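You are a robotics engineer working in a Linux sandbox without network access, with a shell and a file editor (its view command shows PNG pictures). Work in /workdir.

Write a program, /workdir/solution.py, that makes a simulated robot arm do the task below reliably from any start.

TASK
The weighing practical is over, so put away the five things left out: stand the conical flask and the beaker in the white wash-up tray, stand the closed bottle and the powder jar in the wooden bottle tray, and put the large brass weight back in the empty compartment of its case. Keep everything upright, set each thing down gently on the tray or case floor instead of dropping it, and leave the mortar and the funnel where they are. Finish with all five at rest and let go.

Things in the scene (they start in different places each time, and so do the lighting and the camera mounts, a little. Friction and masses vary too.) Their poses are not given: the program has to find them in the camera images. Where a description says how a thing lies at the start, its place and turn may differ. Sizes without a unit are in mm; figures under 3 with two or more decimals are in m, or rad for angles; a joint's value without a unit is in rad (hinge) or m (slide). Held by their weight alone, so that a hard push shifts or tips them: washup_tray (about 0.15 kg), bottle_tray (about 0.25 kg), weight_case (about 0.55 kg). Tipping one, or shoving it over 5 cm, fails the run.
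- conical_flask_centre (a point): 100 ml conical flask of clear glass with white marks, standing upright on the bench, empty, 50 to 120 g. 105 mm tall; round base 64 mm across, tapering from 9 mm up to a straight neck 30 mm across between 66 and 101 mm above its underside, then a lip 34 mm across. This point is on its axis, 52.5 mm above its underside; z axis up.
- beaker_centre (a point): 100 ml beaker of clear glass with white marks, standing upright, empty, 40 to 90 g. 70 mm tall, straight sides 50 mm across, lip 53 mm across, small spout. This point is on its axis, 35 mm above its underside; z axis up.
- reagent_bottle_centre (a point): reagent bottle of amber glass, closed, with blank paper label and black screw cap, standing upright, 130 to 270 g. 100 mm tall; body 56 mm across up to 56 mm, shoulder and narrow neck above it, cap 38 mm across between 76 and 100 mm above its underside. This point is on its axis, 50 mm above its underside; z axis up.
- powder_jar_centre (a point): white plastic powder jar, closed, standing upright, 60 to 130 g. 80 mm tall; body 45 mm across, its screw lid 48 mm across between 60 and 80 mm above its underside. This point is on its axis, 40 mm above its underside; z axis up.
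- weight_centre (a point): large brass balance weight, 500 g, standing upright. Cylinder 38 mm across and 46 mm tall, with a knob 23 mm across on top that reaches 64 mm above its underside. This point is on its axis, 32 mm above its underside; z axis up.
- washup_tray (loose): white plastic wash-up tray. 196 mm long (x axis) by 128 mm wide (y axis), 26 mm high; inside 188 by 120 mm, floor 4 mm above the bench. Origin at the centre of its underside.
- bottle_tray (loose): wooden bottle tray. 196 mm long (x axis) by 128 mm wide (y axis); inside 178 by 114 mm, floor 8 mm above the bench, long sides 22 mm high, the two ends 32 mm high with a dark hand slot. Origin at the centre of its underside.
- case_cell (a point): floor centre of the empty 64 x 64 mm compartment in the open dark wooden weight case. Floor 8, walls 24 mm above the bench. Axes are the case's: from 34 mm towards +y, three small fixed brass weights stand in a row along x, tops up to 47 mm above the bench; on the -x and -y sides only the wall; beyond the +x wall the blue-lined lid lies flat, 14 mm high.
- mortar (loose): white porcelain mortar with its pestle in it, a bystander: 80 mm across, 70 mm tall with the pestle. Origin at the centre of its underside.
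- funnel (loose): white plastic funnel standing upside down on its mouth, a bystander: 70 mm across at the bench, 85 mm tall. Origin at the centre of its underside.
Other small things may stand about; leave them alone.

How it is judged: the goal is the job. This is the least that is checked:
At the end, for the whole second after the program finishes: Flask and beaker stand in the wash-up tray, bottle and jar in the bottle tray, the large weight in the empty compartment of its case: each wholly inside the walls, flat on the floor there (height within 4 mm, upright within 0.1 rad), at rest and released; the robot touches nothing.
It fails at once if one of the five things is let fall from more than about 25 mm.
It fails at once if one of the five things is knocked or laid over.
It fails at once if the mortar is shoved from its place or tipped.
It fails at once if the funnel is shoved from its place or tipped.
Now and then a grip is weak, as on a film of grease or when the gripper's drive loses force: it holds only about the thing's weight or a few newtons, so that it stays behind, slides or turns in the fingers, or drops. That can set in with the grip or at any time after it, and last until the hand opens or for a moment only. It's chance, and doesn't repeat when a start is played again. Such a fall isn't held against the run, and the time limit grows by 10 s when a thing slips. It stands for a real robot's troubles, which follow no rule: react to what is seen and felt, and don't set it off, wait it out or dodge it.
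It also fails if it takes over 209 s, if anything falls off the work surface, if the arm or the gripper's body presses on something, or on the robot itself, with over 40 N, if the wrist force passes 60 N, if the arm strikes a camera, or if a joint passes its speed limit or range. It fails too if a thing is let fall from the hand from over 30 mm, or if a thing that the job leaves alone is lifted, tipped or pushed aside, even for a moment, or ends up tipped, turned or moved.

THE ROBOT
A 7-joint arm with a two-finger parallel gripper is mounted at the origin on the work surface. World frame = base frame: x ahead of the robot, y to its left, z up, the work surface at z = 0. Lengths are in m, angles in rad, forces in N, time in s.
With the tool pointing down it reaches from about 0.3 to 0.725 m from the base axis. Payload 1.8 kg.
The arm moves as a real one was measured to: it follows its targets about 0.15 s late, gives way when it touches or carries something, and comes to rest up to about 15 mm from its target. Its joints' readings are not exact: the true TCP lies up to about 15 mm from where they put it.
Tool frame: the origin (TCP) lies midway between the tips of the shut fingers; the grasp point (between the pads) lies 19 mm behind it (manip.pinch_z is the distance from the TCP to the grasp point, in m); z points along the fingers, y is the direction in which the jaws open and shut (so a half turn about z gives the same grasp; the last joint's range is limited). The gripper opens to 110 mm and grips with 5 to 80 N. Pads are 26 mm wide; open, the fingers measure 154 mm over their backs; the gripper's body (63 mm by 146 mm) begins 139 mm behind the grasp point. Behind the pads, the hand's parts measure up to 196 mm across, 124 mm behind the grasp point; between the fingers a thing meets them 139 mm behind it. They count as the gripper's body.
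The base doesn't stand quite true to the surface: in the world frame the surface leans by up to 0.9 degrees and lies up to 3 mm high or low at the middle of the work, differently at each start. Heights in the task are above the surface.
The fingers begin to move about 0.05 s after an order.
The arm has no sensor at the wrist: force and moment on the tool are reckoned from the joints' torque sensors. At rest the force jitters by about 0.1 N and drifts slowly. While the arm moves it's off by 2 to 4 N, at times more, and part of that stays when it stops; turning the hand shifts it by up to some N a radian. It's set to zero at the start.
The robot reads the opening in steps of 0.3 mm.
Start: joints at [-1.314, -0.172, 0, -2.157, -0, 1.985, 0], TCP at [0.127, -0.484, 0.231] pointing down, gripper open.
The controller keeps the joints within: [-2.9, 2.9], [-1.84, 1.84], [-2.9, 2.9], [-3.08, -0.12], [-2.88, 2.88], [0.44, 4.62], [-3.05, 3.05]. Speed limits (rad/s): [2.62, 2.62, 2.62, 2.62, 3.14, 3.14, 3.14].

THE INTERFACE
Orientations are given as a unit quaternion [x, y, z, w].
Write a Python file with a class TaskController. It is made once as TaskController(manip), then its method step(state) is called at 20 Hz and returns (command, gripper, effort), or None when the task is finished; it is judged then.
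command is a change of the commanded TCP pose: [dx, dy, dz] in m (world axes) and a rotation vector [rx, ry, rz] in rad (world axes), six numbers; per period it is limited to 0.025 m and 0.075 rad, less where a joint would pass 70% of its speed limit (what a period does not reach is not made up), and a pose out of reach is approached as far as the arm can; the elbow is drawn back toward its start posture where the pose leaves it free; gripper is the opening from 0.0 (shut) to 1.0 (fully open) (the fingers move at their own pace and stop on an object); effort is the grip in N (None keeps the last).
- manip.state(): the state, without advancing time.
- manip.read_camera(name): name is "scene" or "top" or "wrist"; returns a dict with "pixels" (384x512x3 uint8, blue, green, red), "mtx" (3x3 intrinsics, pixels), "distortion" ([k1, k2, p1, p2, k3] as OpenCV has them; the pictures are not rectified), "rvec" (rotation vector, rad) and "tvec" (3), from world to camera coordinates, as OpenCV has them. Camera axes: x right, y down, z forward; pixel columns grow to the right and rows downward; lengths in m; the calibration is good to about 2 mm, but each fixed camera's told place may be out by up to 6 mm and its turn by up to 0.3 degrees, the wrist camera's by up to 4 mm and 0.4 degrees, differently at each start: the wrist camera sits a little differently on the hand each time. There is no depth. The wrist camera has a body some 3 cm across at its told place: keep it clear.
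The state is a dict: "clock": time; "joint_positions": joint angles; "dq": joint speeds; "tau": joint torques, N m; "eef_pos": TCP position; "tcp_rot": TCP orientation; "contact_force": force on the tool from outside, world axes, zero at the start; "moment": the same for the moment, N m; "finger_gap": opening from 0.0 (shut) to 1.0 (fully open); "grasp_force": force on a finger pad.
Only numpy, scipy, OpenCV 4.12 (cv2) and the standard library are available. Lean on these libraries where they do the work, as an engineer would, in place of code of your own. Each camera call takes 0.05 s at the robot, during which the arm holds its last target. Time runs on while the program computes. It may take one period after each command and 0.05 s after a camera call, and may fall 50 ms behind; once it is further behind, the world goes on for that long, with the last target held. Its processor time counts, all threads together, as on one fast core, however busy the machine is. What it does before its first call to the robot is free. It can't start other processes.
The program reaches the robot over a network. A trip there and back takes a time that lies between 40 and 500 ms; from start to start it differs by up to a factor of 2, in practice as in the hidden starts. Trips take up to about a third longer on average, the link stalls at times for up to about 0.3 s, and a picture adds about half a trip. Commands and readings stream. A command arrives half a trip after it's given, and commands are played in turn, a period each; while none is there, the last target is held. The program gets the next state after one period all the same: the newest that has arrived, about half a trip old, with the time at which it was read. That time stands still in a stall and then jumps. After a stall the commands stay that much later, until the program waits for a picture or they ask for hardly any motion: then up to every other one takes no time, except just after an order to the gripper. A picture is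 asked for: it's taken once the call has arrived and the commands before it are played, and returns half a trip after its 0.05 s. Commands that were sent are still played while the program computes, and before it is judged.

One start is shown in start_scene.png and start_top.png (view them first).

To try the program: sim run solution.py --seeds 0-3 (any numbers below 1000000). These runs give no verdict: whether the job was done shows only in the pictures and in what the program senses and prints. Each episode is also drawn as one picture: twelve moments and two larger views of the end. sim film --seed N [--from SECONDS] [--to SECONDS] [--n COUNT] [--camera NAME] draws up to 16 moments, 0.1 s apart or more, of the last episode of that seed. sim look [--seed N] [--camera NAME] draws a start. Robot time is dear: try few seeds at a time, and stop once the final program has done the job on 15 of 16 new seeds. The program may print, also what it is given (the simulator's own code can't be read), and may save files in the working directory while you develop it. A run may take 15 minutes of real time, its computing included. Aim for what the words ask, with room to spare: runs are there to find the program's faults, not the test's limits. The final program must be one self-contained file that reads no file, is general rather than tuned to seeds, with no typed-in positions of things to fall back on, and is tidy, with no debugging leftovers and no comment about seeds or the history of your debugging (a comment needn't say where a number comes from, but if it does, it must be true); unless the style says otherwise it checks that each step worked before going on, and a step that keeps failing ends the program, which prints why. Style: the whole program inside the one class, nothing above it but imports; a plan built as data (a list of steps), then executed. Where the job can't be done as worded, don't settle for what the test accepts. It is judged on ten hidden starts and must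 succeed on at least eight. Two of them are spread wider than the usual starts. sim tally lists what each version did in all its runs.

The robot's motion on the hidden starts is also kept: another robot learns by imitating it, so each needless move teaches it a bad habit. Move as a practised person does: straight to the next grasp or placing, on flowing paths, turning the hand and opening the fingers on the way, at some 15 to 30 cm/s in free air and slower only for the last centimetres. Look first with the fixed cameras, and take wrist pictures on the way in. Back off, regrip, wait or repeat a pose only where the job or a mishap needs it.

View /workdir/start_scene.png

View /workdir/start_top.png

```bash
cd /workdir; ls -la; sim --help; sim run --help; sim look --help; sim film --help; nproc; python3 -V; python3 -c "import scipy, cv2, numpy; print(scipy.__version__, cv2.__version__, numpy.__version__)"; pip list 2>/dev/null
```

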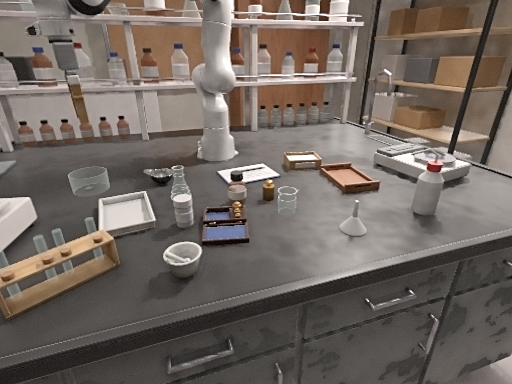

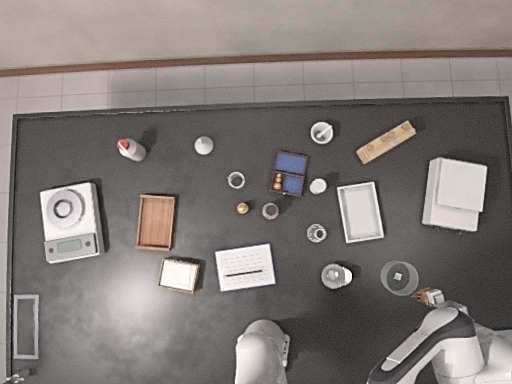

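```text
total 580
drwxr-xr-x  3 agent agent   4096 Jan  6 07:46 .
drwxr-xr-x 23 root  root    4096 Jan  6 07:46 ..
drwxr-xr-x  2 agent agent   4096 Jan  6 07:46 pics
-rw-r--r--  1 agent agent 291873 Jan  1  1970 start_scene.png
-rw-r--r--  1 agent agent 286717 Jan  1  1970 start_top.png
usage: sim [-h] {run,look,film,tally} ...

positional arguments:
  {run,look,film,tally}

options:
  -h, --help            show this help message and exit
usage: sim run [-h] [--seeds SEEDS] [--film] program

positional arguments:
  program

options:
  -h, --help     show this help message and exit
  --seeds SEEDS
  --film
usage: sim look [-h] [--seed SEED] [--camera CAMERA]

options:
  -h, --help       show this help message and exit
  --seed SEED
  --camera CAMERA
usage: sim film [-h] [--seed SEED] [--from START] [--to STOP] [--n N]
                [--camera CAMERA]

options:
  -h, --help       show this help message and exit
  --seed SEED
  --from START
  --to STOP
  --n N
  --camera CAMERA
4
Python 3.13.15
1.16.1 4.12.0 2.3.5
```

```bash
cd /workdir; for s in 0 1 2 3; do sim look --seed $s --camera top; done; sim look --seed 0 --camera wrist; sim look --seed 0; ls pics; sim tally
```

```text
picture: /workdir/pics/look_1.png
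picture: /workdir/pics/look_2.png
picture: /workdir/pics/look_3.png
picture: /workdir/pics/look_4.png
picture: /workdir/pics/look_5.png
picture: /workdir/pics/look_6.png
look_1.png
look_2.png
look_3.png
look_4.png
look_5.png
look_6.png
no runs yet
```

```bash
cd /workdir; mkdir -p data dev; cat > dev/cap.py <<'E'
import numpy as np, pickle, os, time
class TaskController:
    def __init__(s, manip):
        s.m=manip
    def step(s, st):
        d={'st':st}
        for n in ['top','scene','wrist']:
            d[n]=s.m.read_camera(n)
            print(n,{k:v for k,v in d[n].items() if k!='pixels'}, s.m.state()['clock'])
        print(st, s.m.pinch_z, [a for a in dir(s.m) if not a.startswith('__')], os.getcwd())
        i=0
        while os.path.exists(f'/workdir/data/cap{i}.pkl'): i+=1
        pickle.dump(d,open(f'/workdir/data/cap{i}.pkl','wb'))
        return None
E
time sim run dev/cap.py --seeds 0-1; ls data; python3 -c "
import cv2,numpy as np
a=[cv2.imread(f'pics/look_{i}.png') for i in range(1,7)];print([x.shape for x in a])
cv2.imwrite('pics/m.png',np.vstack([np.hstack(a[:3]),np.hstack(a[3:])]))"
```

View /workdir/pics/m.png

```text
seed 0: ran (2.48 s)
  peaks (forces smoothed over 0.04 s; joint_speed as a share of its limit): {'wrist_N': 0.08, 'joint_speed': 0.0}
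  printed:
    top {'mtx': array([[343.16314691,   0.        , 258.08255939],
           [  0.        , 343.16314691, 188.60628143],
           [  0.        ,   0.        ,   1.        ]]), 'distortion': array([-0.05574667,  0.        ,  0.        ,  0.        ,  0.        ]), 'rvec': array([ 2.15810551, -2.17472909,  0.10340145]), 'tvec': array([-0.02001975,  0.56040954,  1.2065313 ])} 0.2667
    scene {'mtx': array([[295.28011727,   0.        , 252.82461369],
           [  0.        , 295.28011727, 187.6105214 ],
           [  0.        ,   0.        ,   1.        ]]), 'distortion': array([0.01720732, 0.        , 0.        , 0.        , 0.        ]), 'rvec': array([ 1.72098227,  1.27926166, -0.75874096]), 'tvec': array([-0.15193973, -0.19223129,  1.35684119])} 0.6667
    wrist {'mtx': array([[396.09584432,   0.        , 248.98255659],
           [  0.        , 396.09584432, 193.02364214],
           [  0.        ,   0.        ,   1.        ]]), 'distortion': array([0.0340436, 0.       , 0.       , 0.       , 0.       ]), 'rvec': array([-0.39527841,  3.06823578,  0.34937493]), 'tvec': array([0.02399089, 0.45762118, 0.56919058])} 1.0417
    {'clock': 0.0, 'joint_positions': array([-1.31400888e+00, -1.72825101e-01,  3.03165804e-05, -2.15981375e+00,
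           -9.51788227e-08,  1.98540078e+00,  1.73620995e-05]), 'dq': array([-0.00064998, -0.00037604, -0.00045181, -0.00014378,  0.00028554,
            0.00087684,  0.00032783]), 'tau': array([ -0.0563314 , -26.83797493,  -0.26750264,  25.67050925,
             0.7455741 ,   2.78577876,   0.06167956]), 'eef_pos': array([ 0.1267344 , -0.48258577,  0.23025399]), 'tcp_rot': array([ 7.91828890e-01, -6.10742481e-01, -6.30288084e-04, -4.82780674e-04]), 'contact_force': array([0., 0., 0.]), 'moment': array([-0.00258834, -0.00167424, -0.00389328]), 'grasp_force': 0.0, 'finger_gap': 0.9988235294117647} 0.0189 ['IKError', 'pinch_z', 'read_camera', 'state'] /workdir
seed 1: ran (2.73 s)
  peaks (forces smoothed over 0.04 s; joint_speed as a share of its limit): {'wrist_N': 0.07, 'joint_speed': 0.0}
  printed:
    top {'mtx': array([[343.16314691,   0.        , 258.08255939],
           [  0.        , 343.16314691, 188.60628143],
           [  0.        ,   0.        ,   1.        ]]), 'distortion': array([-0.05574667,  0.        ,  0.        ,  0.        ,  0.        ]), 'rvec': array([ 2.1484265 , -2.19230278,  0.10560732]), 'tvec': array([0.00211015, 0.55644674, 1.22812044])} 0.3167
    scene {'mtx': array([[295.28011727,   0.        , 252.82461369],
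           [  0.        , 295.28011727, 187.6105214 ],
           [  0.        ,   0.        ,   1.        ]]), 'distortion': array([0.01720732, 0.        , 0.        , 0.        , 0.        ]), 'rvec': array([ 1.70516701,  1.21550637, -0.77107374]), 'tvec': array([-0.17837449, -0.17257257,  1.35138597])} 0.7833
    wrist {'mtx': array([[396.09584432,   0.        , 248.98255659],
           [  0.        , 396.09584432, 193.02364214],
           [  0.        ,   0.        ,   1.        ]]), 'distortion': array([0.0340436, 0.       , 0.       , 0.       , 0.       ]), 'rvec': array([-0.39525999,  3.06824119,  0.34937749]), 'tvec': array([0.02399008, 0.4576179 , 0.56919144])} 1.2917
    {'clock': 0.0, 'joint_positions': array([-1.31399806e+00, -1.72822321e-01,  2.10496993e-06, -2.15983084e+00,
            2.94964245e-06,  1.98542757e+00, -4.54742219e-06]), 'dq': array([-6.33190499e-04, -2.02491545e-04,  4.65763597e-04,  6.13182799e-04,
            6.87578953e-04,  7.18645755e-04, -5.81636113e-05]), 'tau': array([  0.33059487, -27.0018678 ,   0.18839535,  25.63898894,
             0.77222694,   2.76946569,   0.06134407]), 'eef_pos': array([ 0.12672797, -0.48258925,  0.23024687]), 'tcp_rot': array([ 7.91830028e-01, -6.10741011e-01, -6.25206902e-04, -4.83703572e-04]), 'contact_force': array([0., 0., 0.]), 'moment': array([ 0.00384192, -0.00879015,  0.00260065]), 'grasp_force': 0.0, 'finger_gap': 0.9988235294117647} 0.0189 ['IKError', 'pinch_z', 'read_camera', 'state'] /workdir
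2 run
cap0.pkl
cap1.pkl
[(384, 512, 3), (384, 512, 3), (384, 512, 3), (384, 512, 3), (384, 512, 3), (384, 512, 3)]

real	0m4.964s
user	0m0.042s
sys	0m0.000s
```

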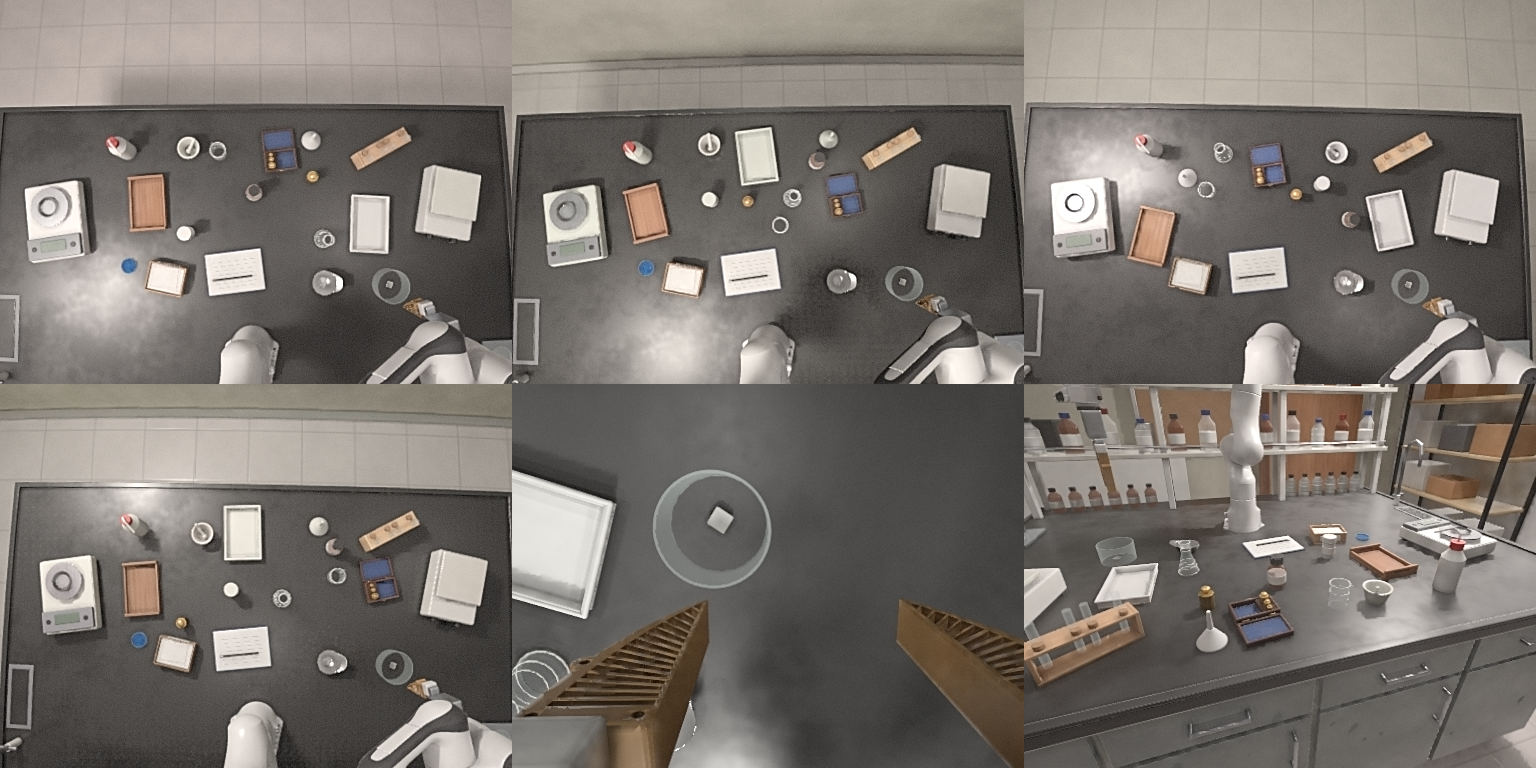

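```bash
cd /workdir; sed -i '/print(/d' dev/cap.py; sim run dev/cap.py --seeds 2-29 | grep -c ran; cat > dev/util.py <<'E'
import pickle, numpy as np, cv2
def load(i): return pickle.load(open(f'/workdir/data/cap{i}.pkl','rb'))
def proj(c,P):
    return cv2.projectPoints(np.asarray(P,float).reshape(-1,3),c['rvec'],c['tvec'],c['mtx'],c['distortion'])[0].reshape(-1,2)
def centre(c): return -cv2.Rodrigues(c['rvec'])[0].T@c['tvec']
def ortho(c,z=0,res=0.002,x0=0.15,x1=0.85,y0=-0.6,y1=0.6):
    xs=np.arange(x1,x0,-res); ys=np.arange(y1,y0,-res)
    X,Y=np.meshgrid(xs,ys,indexing='ij')
    uv=proj(c,np.stack([X,Y,0*X+z],-1)).reshape(*X.shape,2).astype(np.float32)
    return cv2.remap(c['pixels'],uv[...,0],uv[...,1],cv2.INTER_CUBIC)
def tile(a,n):
    a=list(a)
    while len(a)%n: a.append(a[0]*0)
    return np.vstack([np.hstack(a[i:i+n]) for i in range(0,len(a),n)])
E
cd dev; python3 -c "
from util import *
for k in range(2):
  cv2.imwrite(f'../pics/m{k}.png',tile([ortho(load(i)['top']) for i in range(15*k,15*k+15)],3))
for i in range(6): d=load(i);print(centre(d['top']),centre(d['scene']),centre(d['wrist']))
from scipy.spatial.transform import Rotation as R
st=d['st'];Rt=R.from_quat(st['tcp_rot']).as_matrix();print(Rt.T@(centre(d['wrist'])-st['eef_pos']));print(Rt.T@cv2.Rodrigues(d['wrist']['rvec'])[0].T,Rt)
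"
```

View /workdir/pics/m0.png

View /workdir/pics/m1.png

```text
28
[ 0.43511678 -0.03135585  1.25692785] [ 1.27657041 -0.24248153  0.46111524] [ 0.16836327 -0.54909793  0.45179187]
[ 0.43314142 -0.00923946  1.27680084] [ 1.28441857 -0.25969462  0.41312277] [ 0.16835409 -0.54909799  0.45179293]
[ 0.42269395 -0.0156569   1.27751492] [ 1.28826565 -0.24985313  0.45526426] [ 0.16839591 -0.54908504  0.45179259]
[ 0.42533591 -0.00665781  1.27991681] [ 1.29457503 -0.23710513  0.44535826] [ 0.1683727  -0.5490963   0.45179025]
[ 0.42963409 -0.02000133  1.28289697] [ 1.29648598 -0.22164138  0.44418703] [ 0.16835231 -0.54909724  0.45179337]
[ 0.42758951 -0.01476452  1.26569848] [ 1.28289886 -0.25655249  0.44222272] [ 0.16836924 -0.54909868  0.45178995]
[ 0.07455696 -0.02336771 -0.22166357]
[[-6.54310467e-04 -9.74774105e-01 -2.23192778e-01]
 [ 9.99999625e-01 -5.11245231e-04 -6.98775341e-04]
 [ 5.67041864e-04 -2.23193152e-01  9.74774074e-01]] [[ 2.54027844e-01 -9.67196822e-01 -4.02393022e-04]
 [-9.67195588e-01 -2.54028163e-01  1.54518846e-03]
 [-1.59672053e-03 -3.32813820e-06 -9.99998725e-01]]
```

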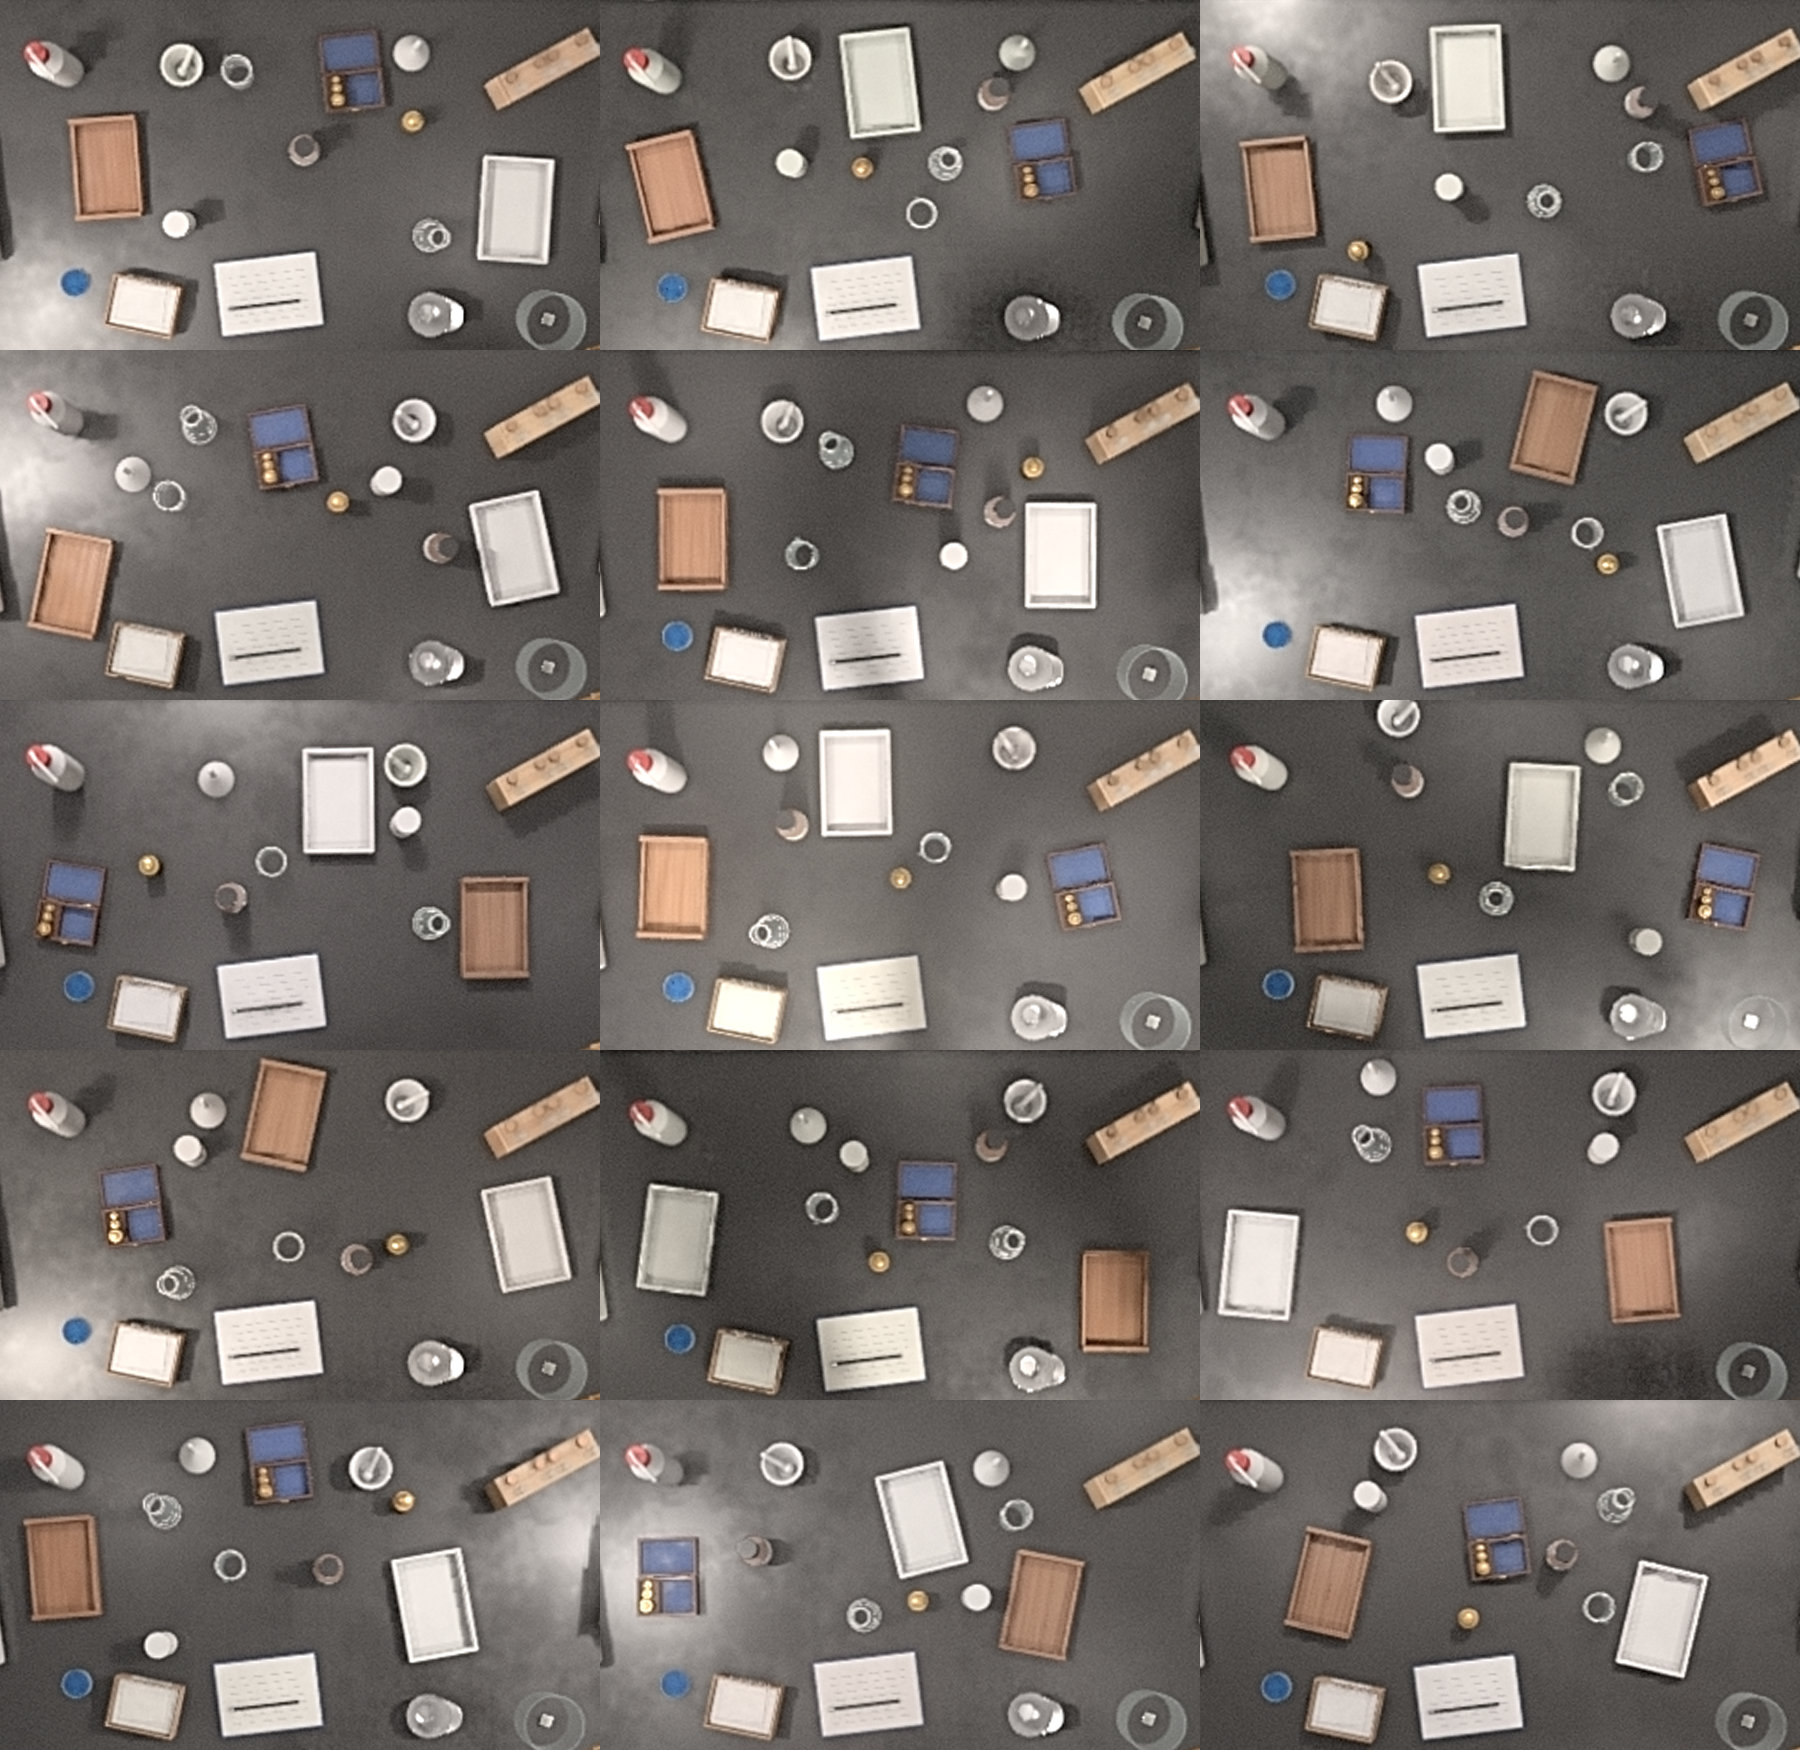

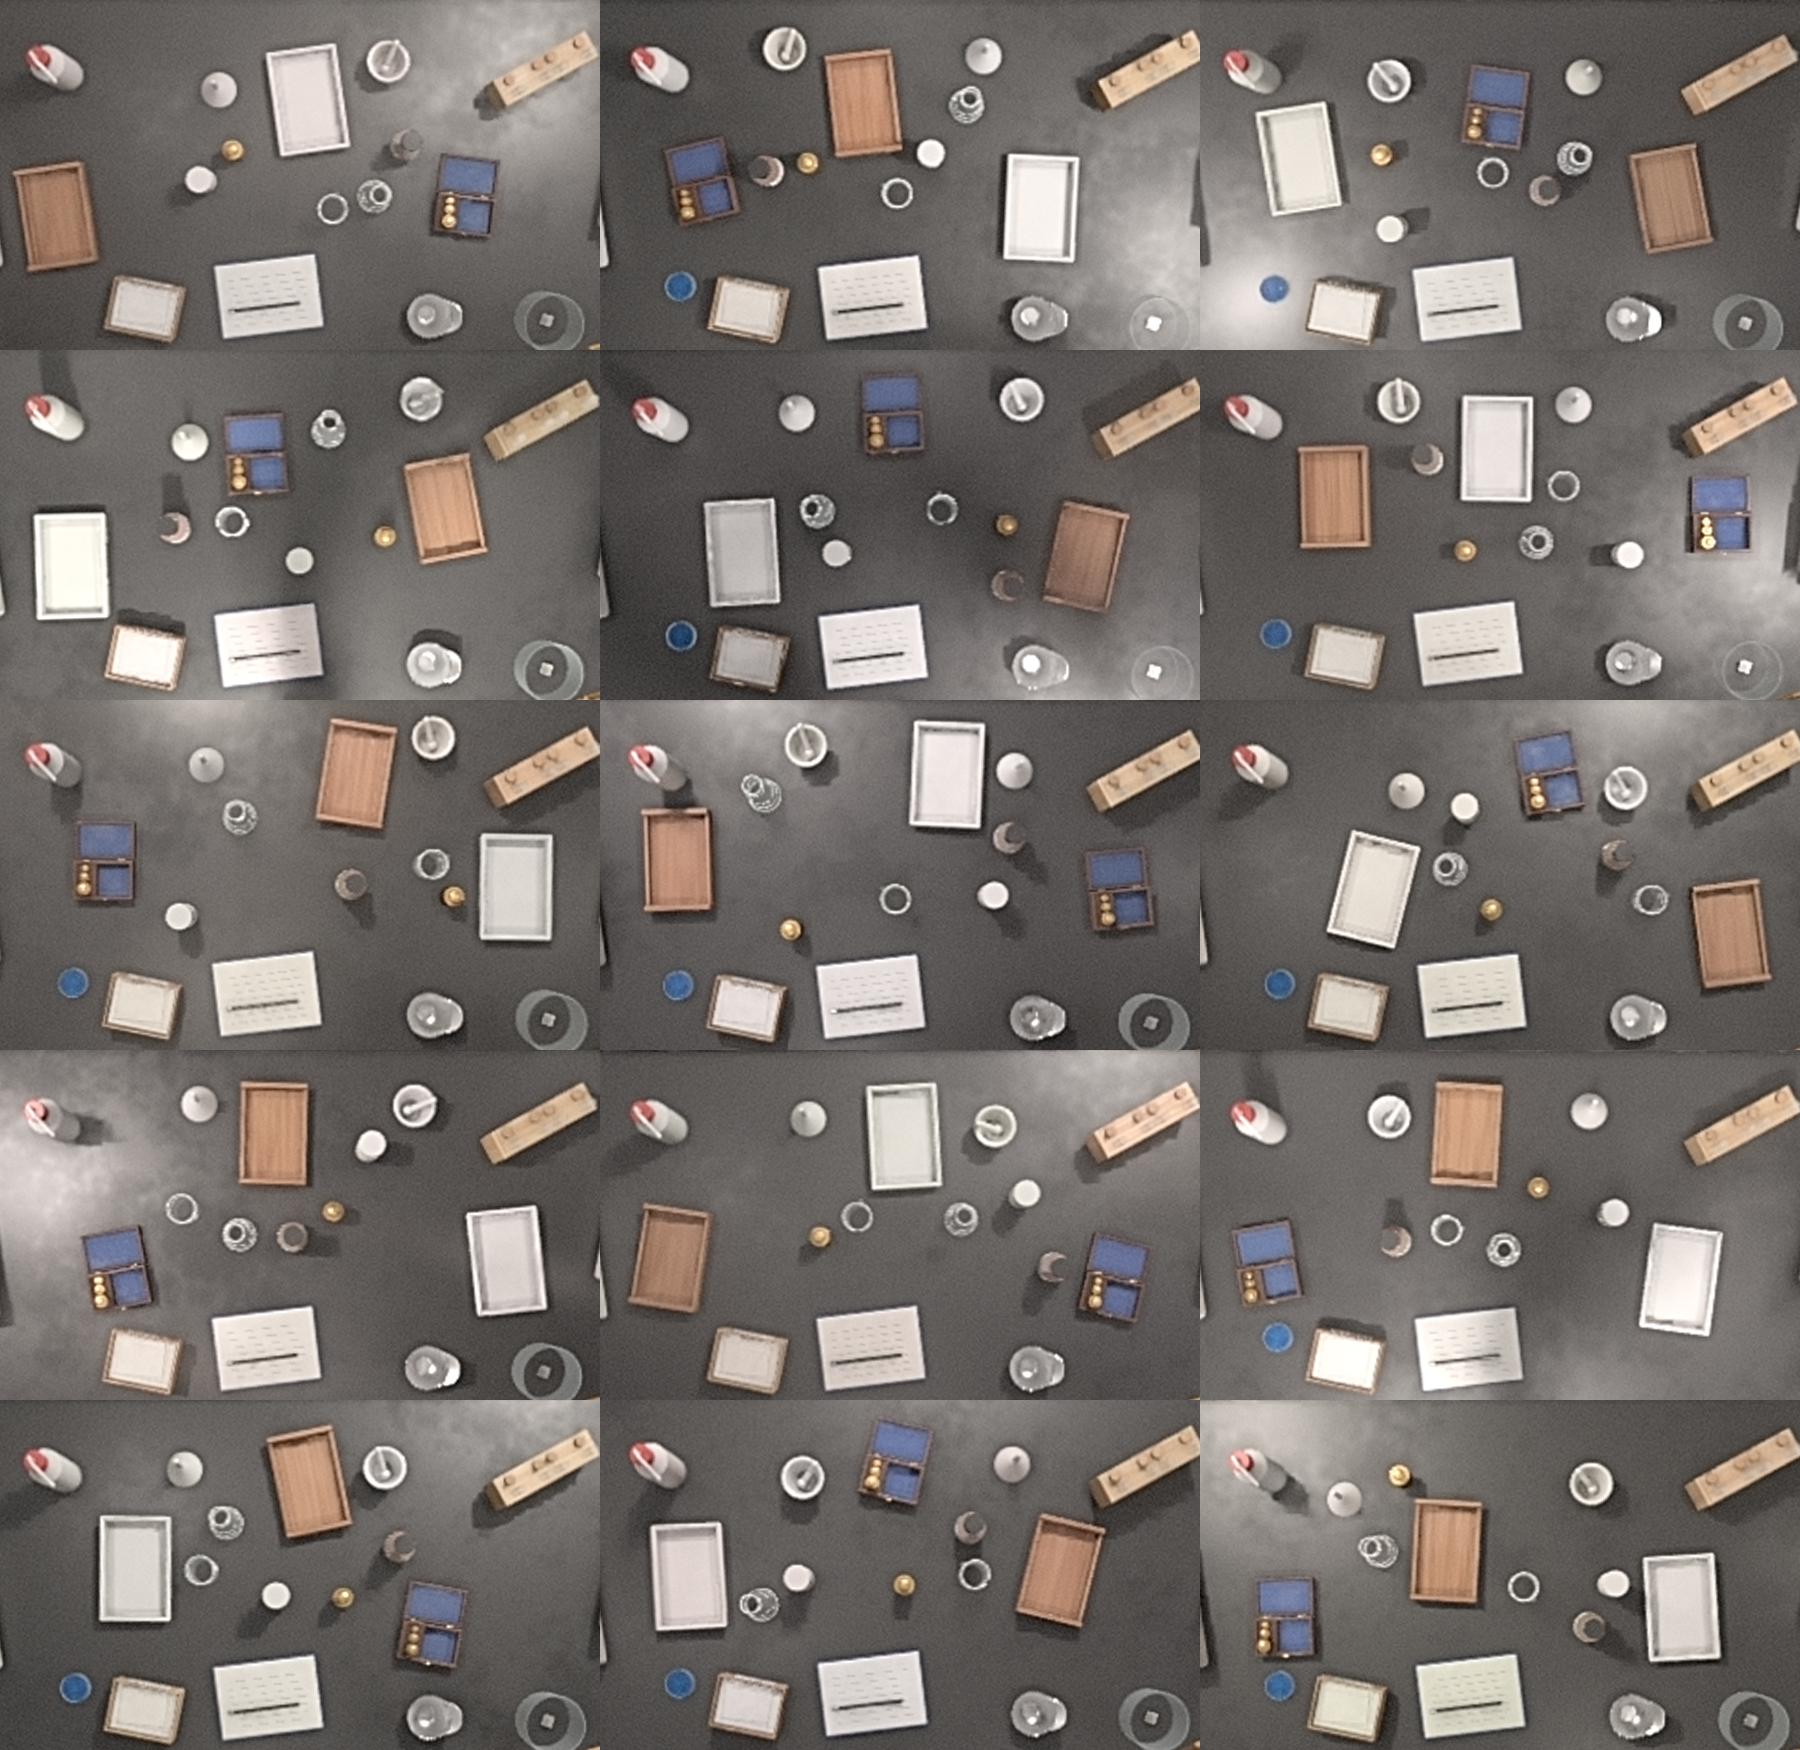

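```bash
cd /workdir/dev; python3 -c "
from util import *
a=[]
for i in [3,15,19]:
  d=load(i)
  a.append(cv2.resize(d['top']['pixels'][100:260,120:420],None,fx=3.2,fy=3.2,interpolation=cv2.INTER_CUBIC))
  a.append(cv2.resize(d['scene']['pixels'][140:300,110:410],None,fx=3.2,fy=3.2,interpolation=cv2.INTER_CUBIC))
cv2.imwrite('../pics/m.png',tile(a,2))
"
```

View /workdir/pics/m.png

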